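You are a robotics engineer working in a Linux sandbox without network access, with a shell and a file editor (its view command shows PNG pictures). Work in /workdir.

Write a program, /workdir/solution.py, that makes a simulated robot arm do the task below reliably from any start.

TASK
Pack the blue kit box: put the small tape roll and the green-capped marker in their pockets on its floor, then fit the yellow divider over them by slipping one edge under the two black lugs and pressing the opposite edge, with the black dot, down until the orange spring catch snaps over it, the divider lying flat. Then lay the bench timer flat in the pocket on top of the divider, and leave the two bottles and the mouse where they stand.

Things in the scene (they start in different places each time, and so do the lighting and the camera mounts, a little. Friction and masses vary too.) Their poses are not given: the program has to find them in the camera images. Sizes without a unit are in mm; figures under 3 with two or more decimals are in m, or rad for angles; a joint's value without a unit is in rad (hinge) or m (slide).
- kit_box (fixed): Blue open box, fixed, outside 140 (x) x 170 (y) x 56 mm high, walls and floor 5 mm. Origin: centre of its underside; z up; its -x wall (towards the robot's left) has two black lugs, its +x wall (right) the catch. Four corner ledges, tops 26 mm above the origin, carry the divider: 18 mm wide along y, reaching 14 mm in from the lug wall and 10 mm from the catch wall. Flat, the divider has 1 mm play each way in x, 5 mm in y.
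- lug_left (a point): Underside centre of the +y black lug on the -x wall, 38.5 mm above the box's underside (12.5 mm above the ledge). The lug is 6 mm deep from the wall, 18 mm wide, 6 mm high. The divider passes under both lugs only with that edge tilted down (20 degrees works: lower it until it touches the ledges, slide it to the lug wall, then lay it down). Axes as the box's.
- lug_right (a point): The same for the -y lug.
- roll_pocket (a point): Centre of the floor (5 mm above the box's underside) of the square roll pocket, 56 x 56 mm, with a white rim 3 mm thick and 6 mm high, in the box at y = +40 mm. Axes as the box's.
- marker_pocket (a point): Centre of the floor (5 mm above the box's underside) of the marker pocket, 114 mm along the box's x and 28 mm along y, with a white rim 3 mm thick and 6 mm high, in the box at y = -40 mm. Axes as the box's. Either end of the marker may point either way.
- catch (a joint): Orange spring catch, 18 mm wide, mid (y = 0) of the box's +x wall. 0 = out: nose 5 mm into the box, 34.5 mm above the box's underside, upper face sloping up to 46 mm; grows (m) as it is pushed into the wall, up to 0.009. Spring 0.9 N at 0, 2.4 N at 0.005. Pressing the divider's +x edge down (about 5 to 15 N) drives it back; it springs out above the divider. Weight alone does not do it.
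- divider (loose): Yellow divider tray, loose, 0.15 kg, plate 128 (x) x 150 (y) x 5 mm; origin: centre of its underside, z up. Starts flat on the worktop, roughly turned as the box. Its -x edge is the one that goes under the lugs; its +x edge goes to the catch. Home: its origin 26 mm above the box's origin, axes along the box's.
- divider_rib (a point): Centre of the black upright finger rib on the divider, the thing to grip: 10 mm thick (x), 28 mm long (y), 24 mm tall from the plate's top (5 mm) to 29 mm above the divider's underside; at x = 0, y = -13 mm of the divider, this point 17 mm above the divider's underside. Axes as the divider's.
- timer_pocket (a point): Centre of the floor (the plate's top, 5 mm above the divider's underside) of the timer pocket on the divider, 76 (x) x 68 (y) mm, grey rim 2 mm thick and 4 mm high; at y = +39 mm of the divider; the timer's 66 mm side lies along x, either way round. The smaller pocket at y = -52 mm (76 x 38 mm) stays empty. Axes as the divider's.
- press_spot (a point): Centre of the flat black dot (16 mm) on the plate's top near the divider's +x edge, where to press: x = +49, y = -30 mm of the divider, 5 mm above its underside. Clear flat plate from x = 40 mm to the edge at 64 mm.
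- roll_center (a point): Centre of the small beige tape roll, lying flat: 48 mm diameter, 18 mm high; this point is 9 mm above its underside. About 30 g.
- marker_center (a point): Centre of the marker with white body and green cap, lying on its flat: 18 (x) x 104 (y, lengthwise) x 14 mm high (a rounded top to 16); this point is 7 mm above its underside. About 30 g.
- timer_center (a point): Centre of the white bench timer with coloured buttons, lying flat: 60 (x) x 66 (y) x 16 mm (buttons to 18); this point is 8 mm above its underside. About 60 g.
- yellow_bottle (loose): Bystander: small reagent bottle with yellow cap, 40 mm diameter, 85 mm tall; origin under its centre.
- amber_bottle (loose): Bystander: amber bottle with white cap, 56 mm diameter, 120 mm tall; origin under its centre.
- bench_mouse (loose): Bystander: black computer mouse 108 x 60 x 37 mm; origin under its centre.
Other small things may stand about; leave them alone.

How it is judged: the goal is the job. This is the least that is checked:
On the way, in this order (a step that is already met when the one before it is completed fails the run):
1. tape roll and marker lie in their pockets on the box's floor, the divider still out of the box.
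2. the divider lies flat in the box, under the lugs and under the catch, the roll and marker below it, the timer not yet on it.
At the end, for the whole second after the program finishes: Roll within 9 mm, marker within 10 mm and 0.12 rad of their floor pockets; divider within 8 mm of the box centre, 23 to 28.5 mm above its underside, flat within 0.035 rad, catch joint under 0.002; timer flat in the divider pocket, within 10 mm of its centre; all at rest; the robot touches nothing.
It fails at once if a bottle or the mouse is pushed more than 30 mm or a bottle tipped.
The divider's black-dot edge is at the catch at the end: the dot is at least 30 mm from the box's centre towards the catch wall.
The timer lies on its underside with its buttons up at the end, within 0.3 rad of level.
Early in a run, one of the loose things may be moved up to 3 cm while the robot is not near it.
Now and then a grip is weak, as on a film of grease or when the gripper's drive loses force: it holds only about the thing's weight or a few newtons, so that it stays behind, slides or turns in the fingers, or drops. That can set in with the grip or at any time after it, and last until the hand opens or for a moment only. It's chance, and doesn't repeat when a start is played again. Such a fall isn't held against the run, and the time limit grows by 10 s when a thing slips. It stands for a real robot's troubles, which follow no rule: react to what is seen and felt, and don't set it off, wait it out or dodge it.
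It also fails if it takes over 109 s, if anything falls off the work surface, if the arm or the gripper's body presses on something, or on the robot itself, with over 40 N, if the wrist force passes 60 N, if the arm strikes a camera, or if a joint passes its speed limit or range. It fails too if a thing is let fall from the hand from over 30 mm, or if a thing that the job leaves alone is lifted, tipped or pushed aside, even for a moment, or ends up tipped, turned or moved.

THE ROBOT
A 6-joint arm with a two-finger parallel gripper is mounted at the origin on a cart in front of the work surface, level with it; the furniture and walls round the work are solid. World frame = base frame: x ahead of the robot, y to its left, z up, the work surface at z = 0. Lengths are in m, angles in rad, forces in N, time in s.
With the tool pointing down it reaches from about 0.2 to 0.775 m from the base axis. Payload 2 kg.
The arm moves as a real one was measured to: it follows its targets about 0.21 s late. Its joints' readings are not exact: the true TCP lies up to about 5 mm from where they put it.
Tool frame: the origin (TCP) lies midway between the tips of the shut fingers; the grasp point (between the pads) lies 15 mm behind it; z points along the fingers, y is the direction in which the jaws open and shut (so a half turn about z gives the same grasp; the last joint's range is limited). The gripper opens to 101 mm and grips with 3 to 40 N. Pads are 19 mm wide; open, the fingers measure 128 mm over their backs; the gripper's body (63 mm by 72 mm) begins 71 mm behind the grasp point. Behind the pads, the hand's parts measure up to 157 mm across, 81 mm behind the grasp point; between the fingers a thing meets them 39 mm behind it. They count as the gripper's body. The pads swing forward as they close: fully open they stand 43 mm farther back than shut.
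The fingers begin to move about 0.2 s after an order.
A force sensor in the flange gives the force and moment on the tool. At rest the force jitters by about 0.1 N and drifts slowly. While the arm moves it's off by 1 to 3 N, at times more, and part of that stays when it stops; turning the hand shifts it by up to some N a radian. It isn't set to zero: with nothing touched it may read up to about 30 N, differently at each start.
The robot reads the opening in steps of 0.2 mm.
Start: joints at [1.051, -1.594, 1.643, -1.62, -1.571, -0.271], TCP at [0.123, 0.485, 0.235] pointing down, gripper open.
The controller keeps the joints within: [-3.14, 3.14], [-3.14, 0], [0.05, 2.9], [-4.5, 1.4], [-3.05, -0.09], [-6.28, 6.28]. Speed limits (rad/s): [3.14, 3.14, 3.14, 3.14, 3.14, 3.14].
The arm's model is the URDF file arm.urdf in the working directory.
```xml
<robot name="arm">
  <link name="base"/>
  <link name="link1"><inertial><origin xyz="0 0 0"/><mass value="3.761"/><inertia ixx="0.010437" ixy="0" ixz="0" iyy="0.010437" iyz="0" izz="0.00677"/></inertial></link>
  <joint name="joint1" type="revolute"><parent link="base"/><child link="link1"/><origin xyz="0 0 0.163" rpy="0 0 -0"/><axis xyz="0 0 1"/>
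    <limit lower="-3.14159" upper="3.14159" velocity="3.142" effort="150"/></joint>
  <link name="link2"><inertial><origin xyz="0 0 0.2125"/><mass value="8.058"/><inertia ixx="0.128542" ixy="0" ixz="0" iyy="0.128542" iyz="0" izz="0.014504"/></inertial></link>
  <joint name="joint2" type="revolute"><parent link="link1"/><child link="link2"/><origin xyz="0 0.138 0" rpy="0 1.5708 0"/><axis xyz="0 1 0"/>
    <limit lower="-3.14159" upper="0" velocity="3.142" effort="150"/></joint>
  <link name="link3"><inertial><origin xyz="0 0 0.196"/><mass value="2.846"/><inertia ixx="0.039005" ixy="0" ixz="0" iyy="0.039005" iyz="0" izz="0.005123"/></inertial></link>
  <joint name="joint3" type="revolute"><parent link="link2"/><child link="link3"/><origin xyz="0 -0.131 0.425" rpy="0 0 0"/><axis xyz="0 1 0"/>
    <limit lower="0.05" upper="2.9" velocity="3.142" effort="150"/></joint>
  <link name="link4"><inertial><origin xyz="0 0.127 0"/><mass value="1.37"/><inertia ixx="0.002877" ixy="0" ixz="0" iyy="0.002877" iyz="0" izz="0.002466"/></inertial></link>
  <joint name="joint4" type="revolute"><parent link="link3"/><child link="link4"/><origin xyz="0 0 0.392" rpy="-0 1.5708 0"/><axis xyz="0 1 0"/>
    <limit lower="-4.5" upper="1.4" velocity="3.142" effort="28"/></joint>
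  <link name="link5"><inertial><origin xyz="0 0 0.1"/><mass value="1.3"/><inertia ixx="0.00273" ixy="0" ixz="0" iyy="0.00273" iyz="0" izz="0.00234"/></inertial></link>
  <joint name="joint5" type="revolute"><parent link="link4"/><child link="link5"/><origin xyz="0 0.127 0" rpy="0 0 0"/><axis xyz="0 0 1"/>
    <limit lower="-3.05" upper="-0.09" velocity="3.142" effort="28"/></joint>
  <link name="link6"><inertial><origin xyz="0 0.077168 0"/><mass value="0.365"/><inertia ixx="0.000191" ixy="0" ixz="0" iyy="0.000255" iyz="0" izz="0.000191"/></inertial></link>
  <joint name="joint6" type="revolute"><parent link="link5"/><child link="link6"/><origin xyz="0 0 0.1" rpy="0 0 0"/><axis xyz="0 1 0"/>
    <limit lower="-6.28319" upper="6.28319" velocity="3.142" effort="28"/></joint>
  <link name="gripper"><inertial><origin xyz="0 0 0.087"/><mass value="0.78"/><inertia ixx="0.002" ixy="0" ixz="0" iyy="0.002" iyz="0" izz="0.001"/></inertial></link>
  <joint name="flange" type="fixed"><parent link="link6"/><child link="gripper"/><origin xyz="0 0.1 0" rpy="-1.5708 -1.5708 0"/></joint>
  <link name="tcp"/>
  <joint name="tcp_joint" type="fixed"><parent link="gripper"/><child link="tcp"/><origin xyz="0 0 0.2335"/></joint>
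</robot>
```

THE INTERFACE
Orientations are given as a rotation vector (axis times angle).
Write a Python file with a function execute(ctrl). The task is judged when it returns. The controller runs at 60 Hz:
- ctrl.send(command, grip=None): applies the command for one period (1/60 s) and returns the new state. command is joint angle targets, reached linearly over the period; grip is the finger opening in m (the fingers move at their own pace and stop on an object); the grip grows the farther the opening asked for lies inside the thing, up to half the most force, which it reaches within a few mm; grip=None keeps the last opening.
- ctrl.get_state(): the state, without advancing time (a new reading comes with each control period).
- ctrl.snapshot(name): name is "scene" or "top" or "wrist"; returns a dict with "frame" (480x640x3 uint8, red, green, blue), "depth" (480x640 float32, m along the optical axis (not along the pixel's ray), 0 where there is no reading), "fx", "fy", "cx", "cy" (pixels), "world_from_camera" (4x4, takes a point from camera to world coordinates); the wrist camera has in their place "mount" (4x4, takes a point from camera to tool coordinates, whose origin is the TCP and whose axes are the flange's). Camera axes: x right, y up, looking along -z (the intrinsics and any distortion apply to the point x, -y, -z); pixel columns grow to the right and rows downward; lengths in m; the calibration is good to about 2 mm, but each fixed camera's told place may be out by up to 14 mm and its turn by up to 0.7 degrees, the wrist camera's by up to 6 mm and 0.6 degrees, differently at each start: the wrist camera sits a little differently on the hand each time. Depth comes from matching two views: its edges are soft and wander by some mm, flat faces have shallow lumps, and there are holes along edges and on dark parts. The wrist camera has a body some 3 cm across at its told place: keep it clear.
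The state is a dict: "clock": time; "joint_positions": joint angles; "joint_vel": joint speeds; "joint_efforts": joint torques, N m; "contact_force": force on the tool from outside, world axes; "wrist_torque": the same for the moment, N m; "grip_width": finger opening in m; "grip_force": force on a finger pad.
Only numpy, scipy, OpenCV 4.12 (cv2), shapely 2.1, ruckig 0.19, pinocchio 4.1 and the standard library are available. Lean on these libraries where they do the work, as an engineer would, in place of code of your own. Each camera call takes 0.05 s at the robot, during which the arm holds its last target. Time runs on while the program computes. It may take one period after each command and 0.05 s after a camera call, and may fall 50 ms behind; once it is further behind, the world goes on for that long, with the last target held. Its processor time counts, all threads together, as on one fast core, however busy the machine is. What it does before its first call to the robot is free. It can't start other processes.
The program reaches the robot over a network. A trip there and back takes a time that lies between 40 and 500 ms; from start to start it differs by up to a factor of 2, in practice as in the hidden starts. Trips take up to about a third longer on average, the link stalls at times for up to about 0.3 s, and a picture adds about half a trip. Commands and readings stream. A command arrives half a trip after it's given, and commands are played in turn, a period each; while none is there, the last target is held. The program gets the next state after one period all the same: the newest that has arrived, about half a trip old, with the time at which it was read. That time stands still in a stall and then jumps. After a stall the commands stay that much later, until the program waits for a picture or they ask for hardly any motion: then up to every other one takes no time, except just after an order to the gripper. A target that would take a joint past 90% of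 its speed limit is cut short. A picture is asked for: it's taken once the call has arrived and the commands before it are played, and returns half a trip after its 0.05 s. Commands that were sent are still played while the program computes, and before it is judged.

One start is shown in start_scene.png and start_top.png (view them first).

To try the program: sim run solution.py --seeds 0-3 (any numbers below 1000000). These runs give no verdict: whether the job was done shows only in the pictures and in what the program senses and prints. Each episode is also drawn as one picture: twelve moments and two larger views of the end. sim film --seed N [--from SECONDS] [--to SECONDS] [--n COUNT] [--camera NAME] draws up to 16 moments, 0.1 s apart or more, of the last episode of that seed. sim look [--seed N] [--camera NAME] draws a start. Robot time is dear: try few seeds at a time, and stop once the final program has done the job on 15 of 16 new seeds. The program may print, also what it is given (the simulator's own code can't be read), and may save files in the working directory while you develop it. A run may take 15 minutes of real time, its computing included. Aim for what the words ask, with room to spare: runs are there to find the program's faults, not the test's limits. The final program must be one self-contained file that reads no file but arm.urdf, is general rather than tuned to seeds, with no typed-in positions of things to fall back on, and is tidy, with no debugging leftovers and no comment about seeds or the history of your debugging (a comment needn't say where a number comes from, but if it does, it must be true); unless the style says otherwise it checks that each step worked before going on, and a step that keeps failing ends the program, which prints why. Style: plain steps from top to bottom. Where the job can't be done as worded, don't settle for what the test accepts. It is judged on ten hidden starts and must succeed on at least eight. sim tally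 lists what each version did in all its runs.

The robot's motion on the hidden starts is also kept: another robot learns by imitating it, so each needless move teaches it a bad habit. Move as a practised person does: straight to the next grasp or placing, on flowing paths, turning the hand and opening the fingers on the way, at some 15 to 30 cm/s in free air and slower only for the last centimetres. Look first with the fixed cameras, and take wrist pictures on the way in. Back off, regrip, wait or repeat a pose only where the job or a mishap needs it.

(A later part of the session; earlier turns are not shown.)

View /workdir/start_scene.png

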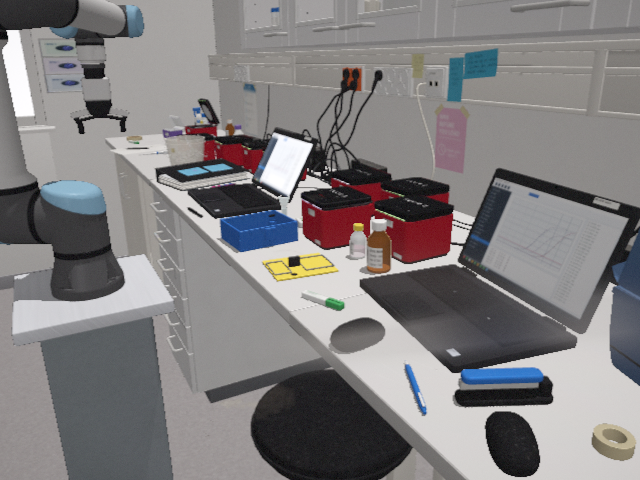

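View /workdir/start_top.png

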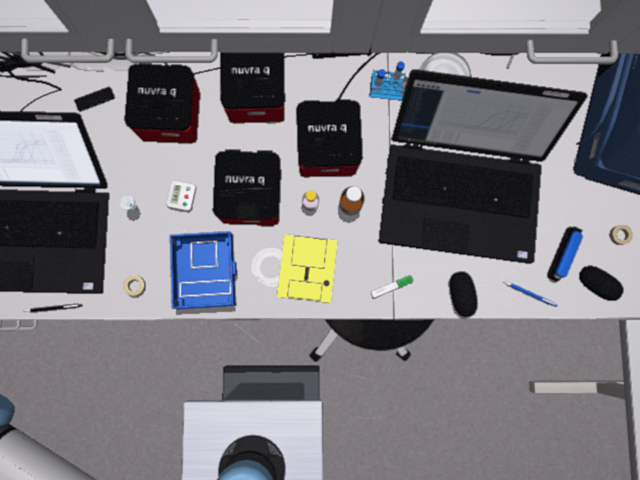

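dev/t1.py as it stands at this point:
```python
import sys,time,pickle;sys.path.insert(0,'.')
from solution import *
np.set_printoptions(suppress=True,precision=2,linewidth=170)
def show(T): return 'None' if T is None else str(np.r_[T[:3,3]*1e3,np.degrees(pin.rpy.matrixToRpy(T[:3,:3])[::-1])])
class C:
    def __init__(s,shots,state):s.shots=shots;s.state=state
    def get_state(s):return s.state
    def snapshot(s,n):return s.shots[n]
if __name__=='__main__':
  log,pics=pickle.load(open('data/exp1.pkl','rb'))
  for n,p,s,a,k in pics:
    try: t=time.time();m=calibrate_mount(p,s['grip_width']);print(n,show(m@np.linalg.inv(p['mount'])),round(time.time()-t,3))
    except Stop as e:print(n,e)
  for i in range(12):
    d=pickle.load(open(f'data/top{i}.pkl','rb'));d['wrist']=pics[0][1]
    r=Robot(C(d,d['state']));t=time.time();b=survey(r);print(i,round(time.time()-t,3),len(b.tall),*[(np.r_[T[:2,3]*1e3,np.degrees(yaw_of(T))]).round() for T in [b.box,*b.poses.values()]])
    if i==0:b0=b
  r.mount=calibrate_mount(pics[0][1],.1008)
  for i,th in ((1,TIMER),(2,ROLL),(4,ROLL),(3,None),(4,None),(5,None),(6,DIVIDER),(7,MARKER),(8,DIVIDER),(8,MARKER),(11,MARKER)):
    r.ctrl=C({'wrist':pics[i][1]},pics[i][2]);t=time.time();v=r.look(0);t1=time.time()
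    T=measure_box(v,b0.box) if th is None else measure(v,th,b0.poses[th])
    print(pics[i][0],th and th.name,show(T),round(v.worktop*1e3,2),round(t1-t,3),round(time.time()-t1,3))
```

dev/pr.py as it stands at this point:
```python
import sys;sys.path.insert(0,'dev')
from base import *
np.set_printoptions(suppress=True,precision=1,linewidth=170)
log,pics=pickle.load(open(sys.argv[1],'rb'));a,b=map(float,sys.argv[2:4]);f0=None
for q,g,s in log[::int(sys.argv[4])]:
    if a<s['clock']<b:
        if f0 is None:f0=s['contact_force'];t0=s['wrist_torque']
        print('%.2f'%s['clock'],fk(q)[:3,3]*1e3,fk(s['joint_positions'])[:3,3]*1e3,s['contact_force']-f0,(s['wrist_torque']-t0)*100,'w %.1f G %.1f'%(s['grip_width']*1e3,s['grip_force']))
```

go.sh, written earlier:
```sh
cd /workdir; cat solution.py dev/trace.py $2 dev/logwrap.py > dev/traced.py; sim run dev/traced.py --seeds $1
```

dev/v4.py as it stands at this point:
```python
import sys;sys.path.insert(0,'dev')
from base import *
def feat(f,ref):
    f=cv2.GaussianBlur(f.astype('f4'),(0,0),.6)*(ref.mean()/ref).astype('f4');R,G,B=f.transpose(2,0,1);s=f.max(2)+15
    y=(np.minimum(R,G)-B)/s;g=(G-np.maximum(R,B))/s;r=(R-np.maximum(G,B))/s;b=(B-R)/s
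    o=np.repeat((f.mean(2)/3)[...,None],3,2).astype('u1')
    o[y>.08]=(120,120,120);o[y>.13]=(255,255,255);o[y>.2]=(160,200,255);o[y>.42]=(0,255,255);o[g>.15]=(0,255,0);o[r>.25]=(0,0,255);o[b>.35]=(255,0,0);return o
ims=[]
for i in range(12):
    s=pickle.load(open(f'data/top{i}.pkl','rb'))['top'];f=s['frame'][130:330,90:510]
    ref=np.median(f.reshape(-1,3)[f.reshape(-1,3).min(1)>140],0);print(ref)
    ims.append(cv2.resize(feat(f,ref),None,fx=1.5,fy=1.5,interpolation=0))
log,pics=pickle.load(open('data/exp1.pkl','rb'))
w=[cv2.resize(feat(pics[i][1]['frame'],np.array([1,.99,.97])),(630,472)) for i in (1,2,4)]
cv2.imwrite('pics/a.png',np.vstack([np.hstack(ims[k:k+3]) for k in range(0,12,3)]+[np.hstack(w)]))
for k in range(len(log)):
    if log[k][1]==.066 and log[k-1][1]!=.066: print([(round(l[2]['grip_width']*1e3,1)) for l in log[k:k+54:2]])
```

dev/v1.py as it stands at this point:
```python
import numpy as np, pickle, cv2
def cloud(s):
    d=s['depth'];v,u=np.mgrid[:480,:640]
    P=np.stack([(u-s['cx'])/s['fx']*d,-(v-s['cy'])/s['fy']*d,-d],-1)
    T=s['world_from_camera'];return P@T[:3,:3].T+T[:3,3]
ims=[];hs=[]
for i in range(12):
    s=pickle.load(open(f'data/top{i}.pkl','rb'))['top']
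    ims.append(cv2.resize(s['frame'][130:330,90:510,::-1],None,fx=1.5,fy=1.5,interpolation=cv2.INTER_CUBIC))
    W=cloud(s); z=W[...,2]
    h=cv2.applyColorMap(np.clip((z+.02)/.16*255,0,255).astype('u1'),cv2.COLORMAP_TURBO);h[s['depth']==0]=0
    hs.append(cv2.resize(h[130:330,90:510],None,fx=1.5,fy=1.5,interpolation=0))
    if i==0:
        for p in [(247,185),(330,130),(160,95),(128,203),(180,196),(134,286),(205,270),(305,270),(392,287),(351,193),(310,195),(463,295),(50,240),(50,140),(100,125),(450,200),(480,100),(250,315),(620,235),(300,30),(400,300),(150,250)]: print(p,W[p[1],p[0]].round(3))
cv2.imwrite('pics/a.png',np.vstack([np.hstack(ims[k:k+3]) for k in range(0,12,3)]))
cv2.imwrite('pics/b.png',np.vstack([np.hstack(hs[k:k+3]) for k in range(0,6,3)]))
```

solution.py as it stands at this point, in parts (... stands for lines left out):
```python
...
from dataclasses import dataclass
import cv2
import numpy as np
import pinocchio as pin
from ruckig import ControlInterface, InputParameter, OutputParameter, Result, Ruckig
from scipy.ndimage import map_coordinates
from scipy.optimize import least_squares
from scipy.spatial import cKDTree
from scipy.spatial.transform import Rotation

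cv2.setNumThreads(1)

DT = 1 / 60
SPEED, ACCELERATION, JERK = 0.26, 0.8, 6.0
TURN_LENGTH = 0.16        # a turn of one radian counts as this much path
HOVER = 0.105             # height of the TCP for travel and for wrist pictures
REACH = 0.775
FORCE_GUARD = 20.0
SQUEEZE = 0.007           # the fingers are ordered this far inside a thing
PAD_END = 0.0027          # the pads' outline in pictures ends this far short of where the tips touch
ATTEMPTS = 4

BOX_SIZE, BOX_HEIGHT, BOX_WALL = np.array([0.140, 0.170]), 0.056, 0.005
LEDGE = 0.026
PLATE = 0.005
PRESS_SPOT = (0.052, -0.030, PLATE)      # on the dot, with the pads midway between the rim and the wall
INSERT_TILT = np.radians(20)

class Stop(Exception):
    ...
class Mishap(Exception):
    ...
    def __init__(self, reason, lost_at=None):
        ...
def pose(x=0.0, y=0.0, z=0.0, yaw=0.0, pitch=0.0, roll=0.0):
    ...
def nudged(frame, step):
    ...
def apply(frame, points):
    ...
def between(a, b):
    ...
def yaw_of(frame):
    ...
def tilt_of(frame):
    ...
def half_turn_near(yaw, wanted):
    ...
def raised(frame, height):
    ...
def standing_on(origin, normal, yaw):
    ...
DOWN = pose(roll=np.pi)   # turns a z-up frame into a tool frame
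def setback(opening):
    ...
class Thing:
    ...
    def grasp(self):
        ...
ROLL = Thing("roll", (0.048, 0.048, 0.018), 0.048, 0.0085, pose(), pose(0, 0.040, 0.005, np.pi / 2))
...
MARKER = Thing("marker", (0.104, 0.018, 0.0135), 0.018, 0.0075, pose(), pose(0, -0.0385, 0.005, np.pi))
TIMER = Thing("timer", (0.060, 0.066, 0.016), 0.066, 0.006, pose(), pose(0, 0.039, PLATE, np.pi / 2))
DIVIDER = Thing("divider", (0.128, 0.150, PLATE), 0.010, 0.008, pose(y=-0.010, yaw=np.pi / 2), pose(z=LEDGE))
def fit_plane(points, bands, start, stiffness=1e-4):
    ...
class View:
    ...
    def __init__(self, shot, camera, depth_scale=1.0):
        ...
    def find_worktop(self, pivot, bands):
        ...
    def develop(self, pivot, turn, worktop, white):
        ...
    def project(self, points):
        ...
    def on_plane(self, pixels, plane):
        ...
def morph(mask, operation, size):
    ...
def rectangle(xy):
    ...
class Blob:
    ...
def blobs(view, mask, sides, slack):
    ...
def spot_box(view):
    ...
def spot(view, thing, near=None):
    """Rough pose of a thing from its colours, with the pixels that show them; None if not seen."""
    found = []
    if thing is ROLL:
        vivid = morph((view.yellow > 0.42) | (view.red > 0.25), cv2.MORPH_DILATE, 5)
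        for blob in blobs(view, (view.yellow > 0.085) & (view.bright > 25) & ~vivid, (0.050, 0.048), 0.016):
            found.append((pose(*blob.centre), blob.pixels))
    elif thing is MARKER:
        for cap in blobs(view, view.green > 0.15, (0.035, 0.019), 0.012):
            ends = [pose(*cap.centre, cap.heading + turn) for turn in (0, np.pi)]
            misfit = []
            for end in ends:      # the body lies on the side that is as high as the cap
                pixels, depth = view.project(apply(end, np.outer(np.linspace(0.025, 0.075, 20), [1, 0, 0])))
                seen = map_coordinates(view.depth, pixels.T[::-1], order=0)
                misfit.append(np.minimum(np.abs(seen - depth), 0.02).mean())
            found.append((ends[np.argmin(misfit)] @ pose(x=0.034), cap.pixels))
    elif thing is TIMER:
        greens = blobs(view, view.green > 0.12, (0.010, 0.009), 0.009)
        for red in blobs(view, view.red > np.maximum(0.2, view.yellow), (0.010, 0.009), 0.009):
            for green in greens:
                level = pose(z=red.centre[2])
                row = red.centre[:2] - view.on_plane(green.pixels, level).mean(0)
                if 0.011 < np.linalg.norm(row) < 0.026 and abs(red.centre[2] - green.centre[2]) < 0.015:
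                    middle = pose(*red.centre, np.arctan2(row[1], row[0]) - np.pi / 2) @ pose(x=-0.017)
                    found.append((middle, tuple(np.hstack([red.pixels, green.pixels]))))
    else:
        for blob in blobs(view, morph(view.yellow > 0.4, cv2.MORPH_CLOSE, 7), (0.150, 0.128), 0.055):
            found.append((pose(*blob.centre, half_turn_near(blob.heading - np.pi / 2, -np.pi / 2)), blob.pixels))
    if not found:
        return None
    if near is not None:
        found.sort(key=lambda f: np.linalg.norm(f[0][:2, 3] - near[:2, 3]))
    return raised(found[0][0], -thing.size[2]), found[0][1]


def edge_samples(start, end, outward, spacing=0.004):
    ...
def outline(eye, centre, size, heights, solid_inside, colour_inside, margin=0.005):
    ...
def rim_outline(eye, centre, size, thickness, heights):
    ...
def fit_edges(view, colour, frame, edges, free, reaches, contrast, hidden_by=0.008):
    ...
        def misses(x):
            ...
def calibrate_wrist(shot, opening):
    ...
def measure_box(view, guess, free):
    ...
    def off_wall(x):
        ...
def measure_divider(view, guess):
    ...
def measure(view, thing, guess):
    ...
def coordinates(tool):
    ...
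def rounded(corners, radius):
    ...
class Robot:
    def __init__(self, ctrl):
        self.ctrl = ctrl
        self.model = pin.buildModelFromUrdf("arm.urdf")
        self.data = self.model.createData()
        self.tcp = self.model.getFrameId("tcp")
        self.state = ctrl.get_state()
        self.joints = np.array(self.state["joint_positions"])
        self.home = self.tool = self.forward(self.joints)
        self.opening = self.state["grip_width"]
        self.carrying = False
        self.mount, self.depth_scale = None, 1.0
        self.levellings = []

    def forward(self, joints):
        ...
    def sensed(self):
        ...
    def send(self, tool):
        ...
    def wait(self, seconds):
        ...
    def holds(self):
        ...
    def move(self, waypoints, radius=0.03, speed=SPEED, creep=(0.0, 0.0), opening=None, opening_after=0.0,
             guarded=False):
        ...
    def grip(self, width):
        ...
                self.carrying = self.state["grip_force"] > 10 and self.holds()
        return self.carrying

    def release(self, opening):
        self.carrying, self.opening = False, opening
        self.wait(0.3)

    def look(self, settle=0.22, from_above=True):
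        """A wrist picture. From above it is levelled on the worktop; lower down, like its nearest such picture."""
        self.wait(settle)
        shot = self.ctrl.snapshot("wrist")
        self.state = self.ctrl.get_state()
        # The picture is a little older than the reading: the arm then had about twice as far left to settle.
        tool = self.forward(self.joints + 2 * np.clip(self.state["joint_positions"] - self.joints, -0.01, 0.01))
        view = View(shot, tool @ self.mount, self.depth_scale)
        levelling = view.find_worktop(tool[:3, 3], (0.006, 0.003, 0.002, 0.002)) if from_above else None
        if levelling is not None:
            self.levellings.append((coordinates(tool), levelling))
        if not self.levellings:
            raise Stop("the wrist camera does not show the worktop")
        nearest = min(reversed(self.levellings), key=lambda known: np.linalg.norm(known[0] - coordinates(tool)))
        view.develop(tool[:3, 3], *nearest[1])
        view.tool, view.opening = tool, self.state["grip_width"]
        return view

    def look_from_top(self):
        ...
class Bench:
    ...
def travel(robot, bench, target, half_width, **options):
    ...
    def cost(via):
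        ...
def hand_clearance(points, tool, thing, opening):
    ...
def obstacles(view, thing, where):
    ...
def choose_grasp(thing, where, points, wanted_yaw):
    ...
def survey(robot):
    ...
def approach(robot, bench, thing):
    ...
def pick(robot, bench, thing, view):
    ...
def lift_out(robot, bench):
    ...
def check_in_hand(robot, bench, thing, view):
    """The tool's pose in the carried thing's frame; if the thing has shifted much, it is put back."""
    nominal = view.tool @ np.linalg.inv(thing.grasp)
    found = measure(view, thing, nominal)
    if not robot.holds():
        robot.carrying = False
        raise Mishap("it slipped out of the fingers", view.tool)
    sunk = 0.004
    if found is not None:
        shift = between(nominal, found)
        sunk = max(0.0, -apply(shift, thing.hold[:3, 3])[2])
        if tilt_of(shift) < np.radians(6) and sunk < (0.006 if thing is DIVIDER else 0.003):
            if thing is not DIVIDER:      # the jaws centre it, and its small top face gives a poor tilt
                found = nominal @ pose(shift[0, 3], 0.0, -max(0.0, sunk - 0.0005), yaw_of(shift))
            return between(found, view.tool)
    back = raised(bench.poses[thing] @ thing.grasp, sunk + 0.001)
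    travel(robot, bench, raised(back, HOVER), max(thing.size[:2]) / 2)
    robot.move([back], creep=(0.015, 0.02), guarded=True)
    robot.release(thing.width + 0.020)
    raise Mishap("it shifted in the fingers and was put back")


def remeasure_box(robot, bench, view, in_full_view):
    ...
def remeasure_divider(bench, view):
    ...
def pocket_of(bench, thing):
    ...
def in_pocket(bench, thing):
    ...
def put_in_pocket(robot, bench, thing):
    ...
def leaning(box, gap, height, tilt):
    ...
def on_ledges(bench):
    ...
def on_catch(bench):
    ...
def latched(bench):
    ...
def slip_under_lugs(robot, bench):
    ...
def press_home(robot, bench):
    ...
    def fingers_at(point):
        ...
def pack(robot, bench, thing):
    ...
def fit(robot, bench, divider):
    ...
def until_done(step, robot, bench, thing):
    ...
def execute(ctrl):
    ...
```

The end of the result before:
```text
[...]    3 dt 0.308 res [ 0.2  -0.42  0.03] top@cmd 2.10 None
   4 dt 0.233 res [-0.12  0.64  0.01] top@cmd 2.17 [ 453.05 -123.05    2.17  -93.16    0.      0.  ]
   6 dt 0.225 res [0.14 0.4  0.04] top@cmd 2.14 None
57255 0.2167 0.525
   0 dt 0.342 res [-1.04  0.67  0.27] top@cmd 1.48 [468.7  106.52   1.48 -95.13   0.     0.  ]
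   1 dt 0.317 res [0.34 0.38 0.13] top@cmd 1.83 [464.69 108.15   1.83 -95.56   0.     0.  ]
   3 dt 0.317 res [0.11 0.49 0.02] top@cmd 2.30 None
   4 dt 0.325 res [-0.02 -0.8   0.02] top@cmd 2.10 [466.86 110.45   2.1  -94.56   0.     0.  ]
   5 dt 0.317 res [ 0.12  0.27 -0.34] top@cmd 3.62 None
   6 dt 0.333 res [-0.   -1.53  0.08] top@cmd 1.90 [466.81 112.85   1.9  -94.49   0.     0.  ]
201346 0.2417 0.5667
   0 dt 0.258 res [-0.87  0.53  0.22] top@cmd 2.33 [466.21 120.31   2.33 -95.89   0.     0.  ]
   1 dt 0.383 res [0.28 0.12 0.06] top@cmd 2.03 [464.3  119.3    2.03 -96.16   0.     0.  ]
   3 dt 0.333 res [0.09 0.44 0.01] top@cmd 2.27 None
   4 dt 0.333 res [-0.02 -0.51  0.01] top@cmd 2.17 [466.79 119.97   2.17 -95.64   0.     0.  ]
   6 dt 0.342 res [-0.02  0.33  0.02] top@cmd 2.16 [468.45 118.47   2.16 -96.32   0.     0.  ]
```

```bash
cd /workdir; python3 - <<'E'
exec(open('dev/ed.py').read())
cut('''        shot = self.ctrl.snapshot("wrist")
        self.state''','''        view = View(shot, tool @ self.mount''','''        asked = self.state["clock"]
        shot = self.ctrl.snapshot("wrist")
        self.state = self.ctrl.get_state()
        self.picture_times.append(self.state["clock"] - asked)
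        # The picture is older than the reading by about half the call's time, and the arm was still settling.
        age = min(np.median(self.picture_times), 0.4) / 2
        unsettled = (self.state["joint_positions"] - self.joints) * np.exp(age / SETTLING_TIME)
        tool = self.forward(self.joints + np.clip(unsettled, -0.01, 0.01))
''')
rep("        self.levellings = []\n","        self.levellings, self.picture_times = [], []\n")
rep("settle=0.22","settle=0.25")
rep("ATTEMPTS = 4\n","ATTEMPTS = 7\n")
rep("TURN_LENGTH = 0.16","SETTLING_TIME = 0.12      # time constant with which the arm closes on its last target\nTURN_LENGTH = 0.16")
rep('''        vivid = morph((view.yellow > 0.42) | (view.red > 0.25), cv2.MORPH_DILATE, 5)
        for blob in blobs(view, (view.yellow > 0.085) & (view.bright > 25) & ~vivid, (0.050, 0.048), 0.016):
            found.append((pose(*blob.centre), blob.pixels))
''','''        pale = (view.bright > 25) & ~morph((view.yellow > 0.45) | (view.red > 0.3), cv2.MORPH_DILATE, 5)
        for beige in (0.13, 0.085, 0.19):      # the light's tint decides which of these parts it from the rest
            found = found or [(pose(*blob.centre), blob.pixels)
                              for blob in blobs(view, pale & (view.yellow > beige), (0.050, 0.048), 0.016)
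                              if blob.centre[2] > view.worktop + 0.004]
''')
rep('''        if tilt_of(shift) < np.radians(6) and sunk < (0.006 if thing is DIVIDER else 0.003):
            if thing is not DIVIDER:      # the jaws centre it, and its small top face gives a poor tilt
                found = nominal @ pose(shift[0, 3], 0.0, -max(0.0, sunk - 0.0005), yaw_of(shift))
            return between(found, view.tool)
''','''        if thing is DIVIDER and tilt_of(shift) < np.radians(6) and sunk < 0.008:
            return between(found, view.tool)
        if thing is not DIVIDER and tilt_of(shift) < np.radians(20):
            # It is set down by its lowest edge and settles flat as the fingers open.
            droop = thing.size[0] / 2 * np.sin(max(0.0, tilt_of(shift) - np.radians(3)))
            level = nominal @ pose(shift[0, 3], 0.0, -max(0.0, sunk - 0.0005) - droop, yaw_of(shift))
            return between(level, view.tool)
''')
save()
E
cat > dev/t9.py <<'E'
from t1 import *
import glob
w=pickle.load(open('data/exp1.pkl','rb'))[1][0][1]
for i in range(12):
    d=pickle.load(open(f'data/top{i}.pkl','rb'));r=Robot(C(d,d['state']));v=r.look_from_top();s=spot(v,ROLL);print(i,show(raised(s[0],.018)),len(s[1][0]),np.percentile(v.yellow[s[1]],[50,90]))
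for f in sorted(glob.glob('data/run_*.pkl')):
    log,pics=pickle.load(open(f,'rb'))
    r=Robot(C({'top':pics[0][1],'wrist':pics[1][1]},pics[0][2]));b=survey(r);o=[]
    for i,p in enumerate(pics[2:]):
        r.ctrl=C({'wrist':p[1]},p[2]);r.joints=log[p[4]-1][0];v=r.look(0,r.forward(r.joints)[2,3]>.09)
        if 44<v.opening*1e3<70:
            if abs(v.opening-.0653)<.001:continue
            g=v.tool@np.linalg.inv(ROLL.grasp);T=measure(v,ROLL,g);o.append(None if T is None else (between(g,T)[:3,3]*1e3).round(1).tolist())
    print(f,o)
E
python3 dev/t9.py
```

```text
0 [432.88 285.89  12.01   0.    -0.     0.  ] 220 [0.18 0.18]
1 [614.09 181.75  11.39   0.    -0.     0.  ] 193 [0.17 0.18]
2 [638.97 177.81  13.64   0.    -0.     0.  ] 197 [0.18 0.19]
3 [399.25 276.59  15.47   0.    -0.     0.  ] 202 [0.17 0.18]
4 [643.88 175.07  14.28   0.    -0.     0.  ] 214 [0.18 0.2 ]
5 [424.16 281.64  13.44   0.    -0.     0.  ] 230 [0.21 0.23]
6 [606.91 200.81  14.08   0.    -0.     0.  ] 183 [0.17 0.19]
7 [394.54 273.54  11.59   0.    -0.     0.  ] 214 [0.18 0.19]
8 [407.81 270.75  14.34   0.    -0.     0.  ] 213 [0.19 0.21]
9 [647.38 184.88  15.73   0.    -0.     0.  ] 198 [0.18 0.19]
10 [638.96 164.33  14.9    0.    -0.     0.  ] 163 [0.16 0.17]
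11 [618.24 193.48  12.77   0.    -0.     0.  ] 204 [0.17 0.18]
data/run_201346.pkl [[20.6, -3.3, -100.8], [2.3, -0.1, -0.6], [1.2, 0.0, -0.4]]
data/run_26141.pkl [[20.4, -11.8, -100.8], [1.0, -0.0, -0.6], [0.4, 0.6, -0.6]]
data/run_3182.pkl [[34.6, -10.1, -103.4], [1.5, -0.1, 0.7], [16.0, 1.1, -101.8], [1.6, -0.1, -0.6], [14.7, -0.5, -101.6], [17.0, 1.5, -102.0]]
data/run_40157.pkl [[15.0, 2.4, -101.5], [0.5, 1.6, -3.2], [13.0, 0.7, -102.7], [16.4, 1.4, -101.0], [0.8, -0.0, -0.6], [0.2, 0.2, -0.5]]
data/run_48089.pkl [[27.0, -9.0, -102.0], [1.2, -0.0, -0.3], [0.7, 0.0, -0.7]]
data/run_57255.pkl [[25.1, 3.1, -102.4], [0.0, 0.1, 0.6], [-0.3, 0.5, -0.8]]
data/run_6642.pkl [[18.5, 2.9, -100.9], [1.2, -0.0, -0.3], [0.6, -0.2, -0.4]]
data/run_81162.pkl [[16.7, -0.2, -101.9], [1.2, -0.1, -0.3], [0.8, 0.4, -0.4]]
data/run_89028.pkl [[7.6, 10.9, -101.5], [0.9, 0.0, -0.2], [1.1, 0.1, -0.6]]
data/run_89946.pkl [[6.1, 0.4, -100.8], [0.7, -0.0, -2.7], [0.4, -0.1, -2.8]]
data/run_90772.pkl [[19.6, -14.4, -101.5], [1.1, -0.1, -0.1], [0.8, 0.1, -0.4]]
```

```bash
cd /workdir; cat > dev/drop.py <<'E'

# ---- development only: force one drop per thing in mid-carry
_send=Robot.send;_st={'n':0,'done':set(),'open':0,'rng':None}
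def _s(self,tool):
    if _st['rng'] is None:
        _st['rng']=np.random.default_rng(int(abs(self.state['contact_force'][1])*1e3));_st['at']={}
    key=round(self.opening,3)
    if self.carrying and key not in _st['done'] and _B[0] is not None:
        d=np.linalg.norm(tool[:2,3]-_B[0].box[:2,3]);at=_st['at'].setdefault(key,_st['rng'].uniform(.03,.17))
        if tool[2,3]>.09 and d<max(at,.055 if key!=.003 else .03):
            _st['done'].add(key);_st['open']=14;print('  DROP',key,round(self.state['clock'],1),round(d,3))
    if _st['open']>0:
        _st['open']-=1;o=self.opening;self.opening=o+.014;_send(self,tool);self.opening=o
    else:_send(self,tool)
Robot.send=_s
E
bash dev/go.sh 11-13 dev/drop.py > data/o.txt; grep -vE "^        (box|scale)" data/o.txt
```

```text
seed 11: stopped at 10.28 s: the arm or the gripper's body pressed on something with over 40 N (gripper body on cycler_7_c30) (10.28 s, 0.06 s of it while the program computed)
  peaks (forces smoothed over 0.04 s; joint_speed as a share of its limit): {'wrist_N': 40.08, 'joint_speed': 0.49}
  printed:
        roll vs guess [ -0.6 -25.2   3.2   0.   -0.4   0.4] in box [-82.5 184.3   3.2 141.4  -0.4   0.4]
      DROP 0.041 6.1 0.155
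      7.0 s: roll: it slipped out of the fingers
        roll vs guess [ 33.2 -25.1 -42.2   0.    0.   -0.3] in box [-45.2 120.7   2.8 156.4   0.   -0.3]
    /workdir/data/run_134551.pkl
    force jumps [(5, 16)]
seed 12: ran (14.4 s, 0.05 s of it while the program computed)
  peaks (forces smoothed over 0.04 s; joint_speed as a share of its limit): {'wrist_N': 9.73, 'joint_speed': 0.49}
  printed:
        roll vs guess [ 3.4 -4.1  3.1  0.   0.2 -0.2] in box [-396.   -64.7    3.1  139.8    0.2   -0.2]
      DROP 0.041 6.7 0.053
        roll vs guess None in box None
      7.6 s: roll: it slipped out of the fingers
        roll vs guess None in box None
    Stopped: the roll cannot be found lying where it can be picked up.
    /workdir/data/run_69044.pkl
    force jumps [(4, 21)]
seed 13: ran (51.33 s, 0.24 s of it while the program computed)
  peaks (forces smoothed over 0.04 s; joint_speed as a share of its limit): {'wrist_N': 10.48, 'joint_speed': 0.57}
  printed:
        roll vs guess [ 2.8  0.   2.8  0.   0.1 -0.1] in box [-376.3  -52.     2.8  138.4    0.1   -0.1]
      DROP 0.041 6.4 0.14
      7.2 s: roll: it slipped out of the fingers
        roll vs guess [ 26.7  30.5 -42.2   0.   -0.   -0.1] in box [-116.9   16.6    2.8  138.4   -0.    -0.1]
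        roll vs guess [-0.4 -0.1 -0.8 -0.   0.2 -0.3] in box [ -0.6  39.4 102.8  90.5   0.2  -0.3]
        roll vs guess [-0.8 -0.1  0.2  0.  -0.2 -0.2] in box [ 0.1 39.2  5.2 90.  -0.2 -0.2]
     15.3 s: the roll is in its place
        marker vs guess [-9.7 -3.3  2.2  2.4  1.4  0. ] in box [ 216.4  -31.7   -0.4 -175.9    1.4    0. ]
      DROP 0.011 20.7 0.069
        marker vs guess [  6.8  -4.3 -94.3  -0.7   1.8  -0. ] in box [ -6.6 -34.2   4.5 179.3   1.8   0. ]
     22.0 s: marker: it slipped out of the fingers
        marker vs guess [  4.4  -4.2 -37.9   0.3   1.3   0. ] in box [  -4.3  -34.3    4.5 -179.7    1.3    0. ]
     23.3 s: the marker is in its place
        divider vs guess [-0.3  2.7  2.7 -0.8  0.   0. ] in box [-232.9   -0.5    0.1   -4.9    0.     0. ]
      DROP 0.003 28.4 0.147
     28.6 s: divider: it slipped out of the fingers
        divider vs guess [ 0.7 -0.1  2.8  0.2  0.  -0. ] in box [-232.2   -0.6    0.1   -4.7    0.    -0. ]
        divider vs guess [-0.   0.2 -2.2  0.3 -0.  -2.2] in box [  7.9  -0.4  95.1   0.3 -19.9  -2.4]
        divider vs guess [-0.1 -0.5 -3.5 -0.   3.3  0. ] in box [-0.4 -0.7 30.9  0.  -4.2  0. ]
        divider vs guess [-0.3  0.4 -4.3 -0.   4.2 -0. ] in box [-0.5 -0.4 26.6  0.  -0.  -0. ]
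     41.0 s: the divider is in its place
        timer vs guess [-20.  -20.    3.1   0.5   0.4  -0.2] in box [-287.   156.9    0.5  176.1    0.4   -0.2]
      DROP 0.059 47.2 0.156
     48.2 s: timer: it slipped out of the fingers
        timer vs guess [  6.4  28.  -42.4  -7.8   0.6   0. ] in box [-113.6   17.     0.1  101.9    0.6    0. ]
    Stopped: there is no room for the fingers beside the timer.
    /workdir/data/run_42148.pkl
    force jumps [(11, 17), (19, 18), (27, 21), (31, 22), (45, 22)]
seed 11 drawn, picture: /workdir/pics/film_32_11.png
seed 12 drawn, picture: /workdir/pics/film_32_12.png
seed 13 drawn, picture: /workdir/pics/film_32_13.png
3 run
```

```bash
cd /workdir; python3 - <<'E'
import pickle,cv2,numpy as np
ims=[]
for f,idx in (('134551',(0,-1)),('69044',(-3,-2,-1)),('42148',(-1,))):
    log,pics=pickle.load(open(f'data/run_{f}.pkl','rb'));ims+=[pics[i][1]['frame'][...,::-1] for i in idx]
cv2.imwrite('pics/a.png',np.vstack([np.hstack(ims[:3]),np.hstack(ims[3:])]))
E
python3 dev/pr.py data/run_134551.pkl 8 11 8
```

View /workdir/pics/a.png

View /workdir/pics/film_32_11.png

```text
8.12 [521.4 115.9 150. ] [506.4 113.3 149.8] [0. 0. 0.] [0. 0. 0.] w 68.0 G 0.0
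8.26 [522.4 116.1 150. ] [513.4 114.5 150. ] [ 0.6 -0.2 -0.2] [-0.5 -2.7  0.4] w 68.0 G 0.0
8.38 [522.4 116.1 150. ] [518.2 115.3 150. ] [ 0.7 -0.6  0.6] [-1.7 -4.9  0.9] w 68.0 G 0.0
8.52 [522.4 116.1 150. ] [521.  115.8 150. ] [ 1.  -0.8 -0.6] [-2.1 -4.3 -0.5] w 68.0 G 0.0
8.92 [522.6 116.2 149.7] [522.4 116.1 150. ] [ 1.1 -0.7 -0.1] [-2.3 -3.6 -1.4] w 68.0 G 0.0
9.05 [524.8 117.6 146.4] [522.4 116.1 150. ] [ 0.9 -0.1 -0.3] [-2.9 -3.2 -1.1] w 68.0 G 0.0
9.18 [529.8 120.8 138.7] [522.6 116.2 149.8] [ 1.1 -0.8  0.1] [-3.4 -2.7 -1.5] w 68.0 G 0.0
9.31 [536.6 125.1 128.2] [523.8 116.9 148.1] [0.8 0.2 0.5] [-2.6 -0.8 -0.5] w 68.0 G 0.0
9.45 [543.6 129.6 117.5] [527.4 119.2 142.6] [ 1.1 -0.   0.5] [-4.9  0.5  0.3] w 68.0 G 0.0
9.57 [550.6 134.  106.8] [532.6 122.4 134.7] [ 0.3 -0.7  0.1] [-1.5 -0.3  0.5] w 68.0 G 0.0
9.72 [557.6 138.5  96.1] [539.5 126.8 124.1] [ 0.6 -0.  -0.2] [-0.6  1.9 -0. ] w 68.0 G 0.0
9.85 [564.5 142.9  85.3] [546.3 131.2 113.6] [-0.2  0.1  1.2] [ 0.8  2.1 -1.6] w 68.0 G 0.0
9.97 [568.3 145.3  58.7] [552.8 135.3 103.6] [0.5 1.4 0.4] [ 2.2  2.8 -0.8] w 68.0 G 0.0
10.12 [568.3 145.3  30.8] [560.3 140.   91.9] [0.9 1.6 1.2] [ 4.6  2.5 -4. ] w 68.0 G 0.0
```

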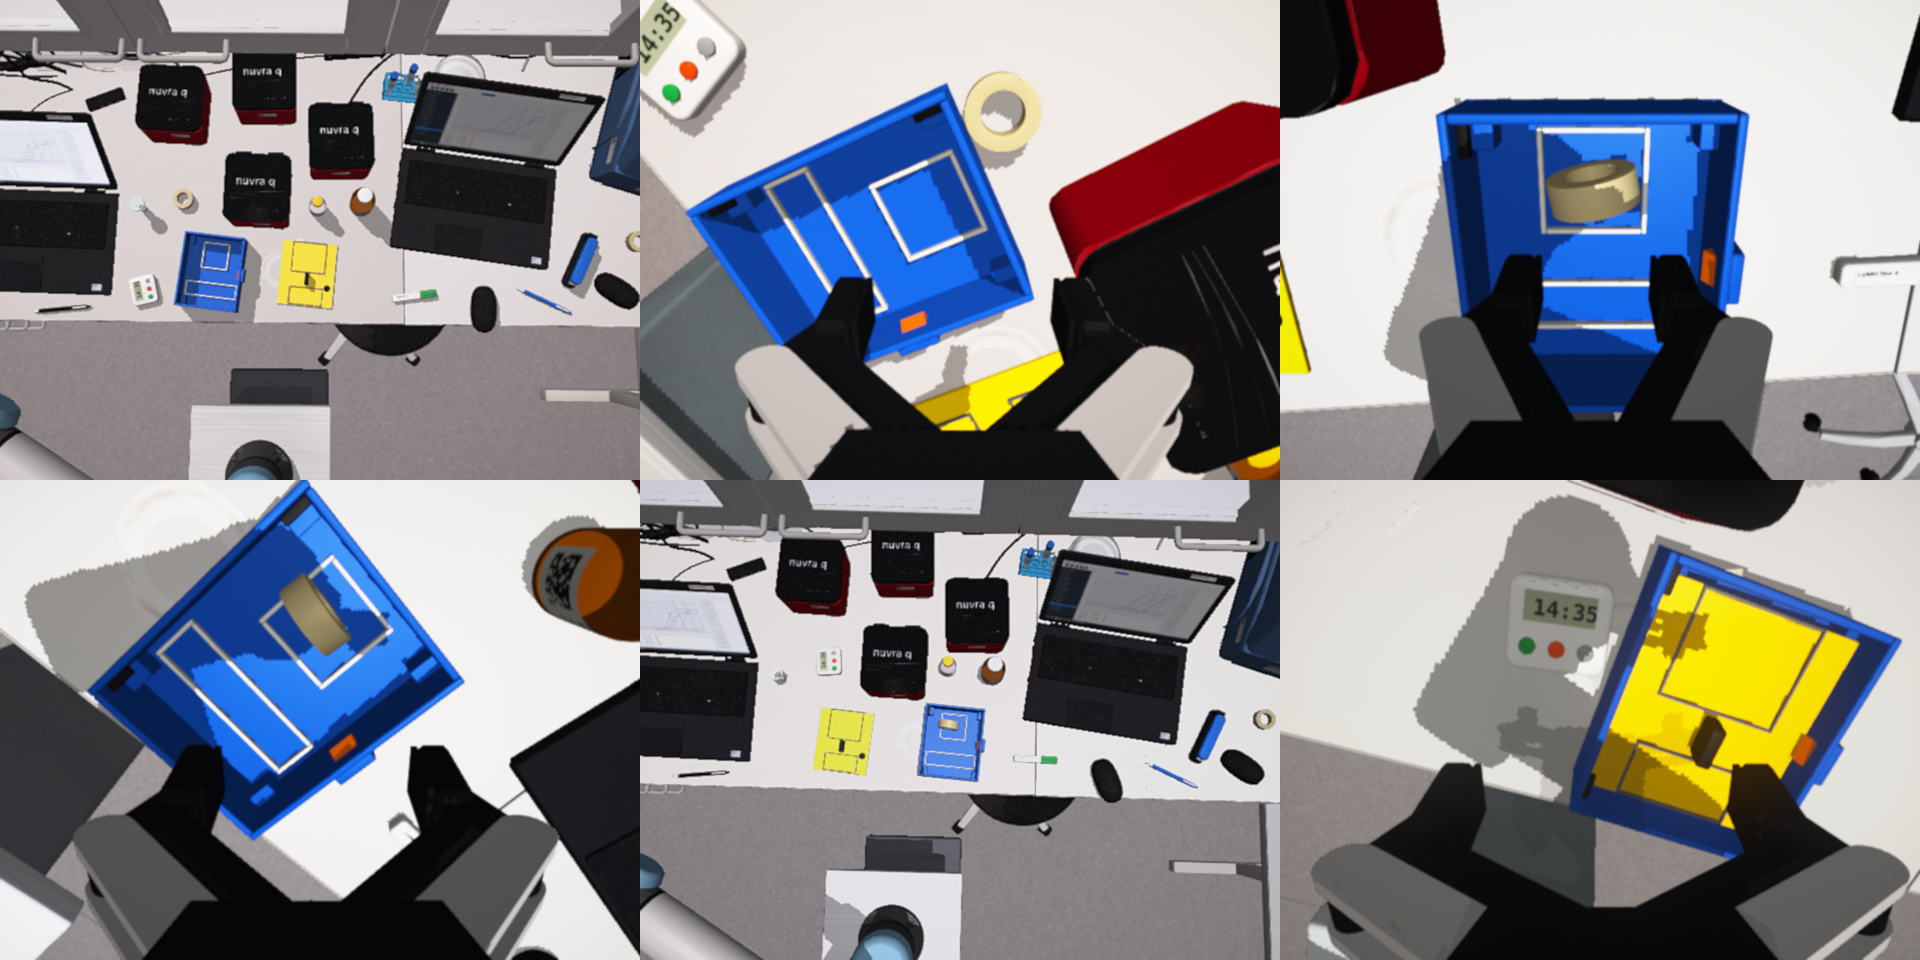

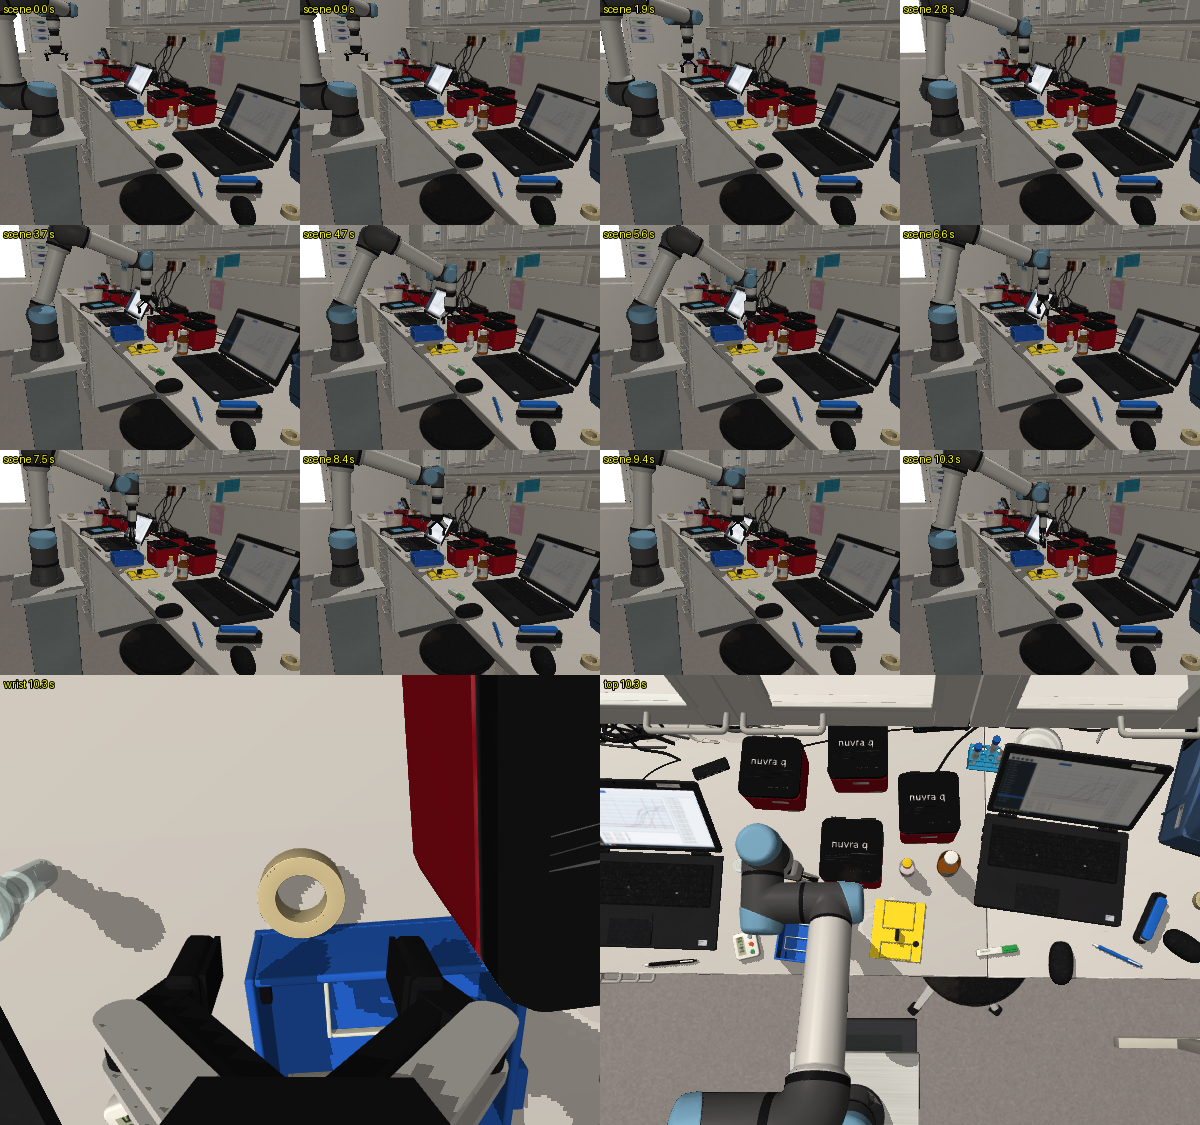

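```bash
cd /workdir; cat > dev/t10.py <<'E'
from t1 import *
log,pics=pickle.load(open('data/run_134551.pkl','rb'))
r=Robot(C({'top':pics[0][1],'wrist':pics[1][1]},pics[0][2]));b=survey(r)
p=pics[-1];r.ctrl=C({'wrist':p[1]},p[2]);r.joints=log[p[4]-1][0];r.picture_times=[.25]*3;v=r.look(0)
w=measure(v,ROLL,v.tool@np.linalg.inv(ROLL.grasp));O=obstacles(v,ROLL,w);print(show(w),show(r.forward(log[-1][0])),log[-1][1])
for y in range(-45,135,15):
    T=pose(*w[:3,3],np.radians(y))@ROLL.grasp;print(y,[round(hand_clearance(P,T,ROLL,o)*1e3) for P in(O,b.tall) for o in(.068,.058)])
im=np.full((800,800,3),255,'u1')
def pl(P,c):
    u=((w[1,3]-P[:,1])*3000+400).astype(int);vv=((w[0,3]-P[:,0])*3000+400).astype(int);k=(u>0)&(u<799)&(vv>0)&(vv<799)
    for a,bb in zip(u[k],vv[k]):cv2.circle(im,(a,bb),1,c,-1)
pl(b.tall,(0,200,0));pl(O[O[:,2]<.07],(255,0,0));pl(O[O[:,2]>.07],(0,0,255))
T=r.forward(log[-1][0]);pl(apply(T,[[x,y,0] for x in(-.013,.013) for y in np.linspace(-1,1,60)*(log[-1][1]/2+.031)]),(0,0,0))
cv2.imwrite('pics/a.png',im)
E
python3 dev/t10.py
```

View /workdir/pics/a.png

```text
[568.24 145.32   2.8   59.49   0.01  -0.31] [ 568.27  145.3    20.3   -15.      0.   -180.  ] 0.068
-45 [-8, -7, 23, 23]
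-30 [-2, -1, 18, 19]
-15 [2, 4, 10, 14]
0 [-3, 2, 6, 11]
15 [-3, 1, 6, 11]
30 [-5, -4, 14, 17]
45 [-9, -9, 17, 17]
60 [-7, -6, 24, 24]
75 [-5, -4, 30, 30]
90 [-5, -5, 38, 38]
105 [-6, -5, 38, 38]
120 [-8, -8, 31, 31]
```

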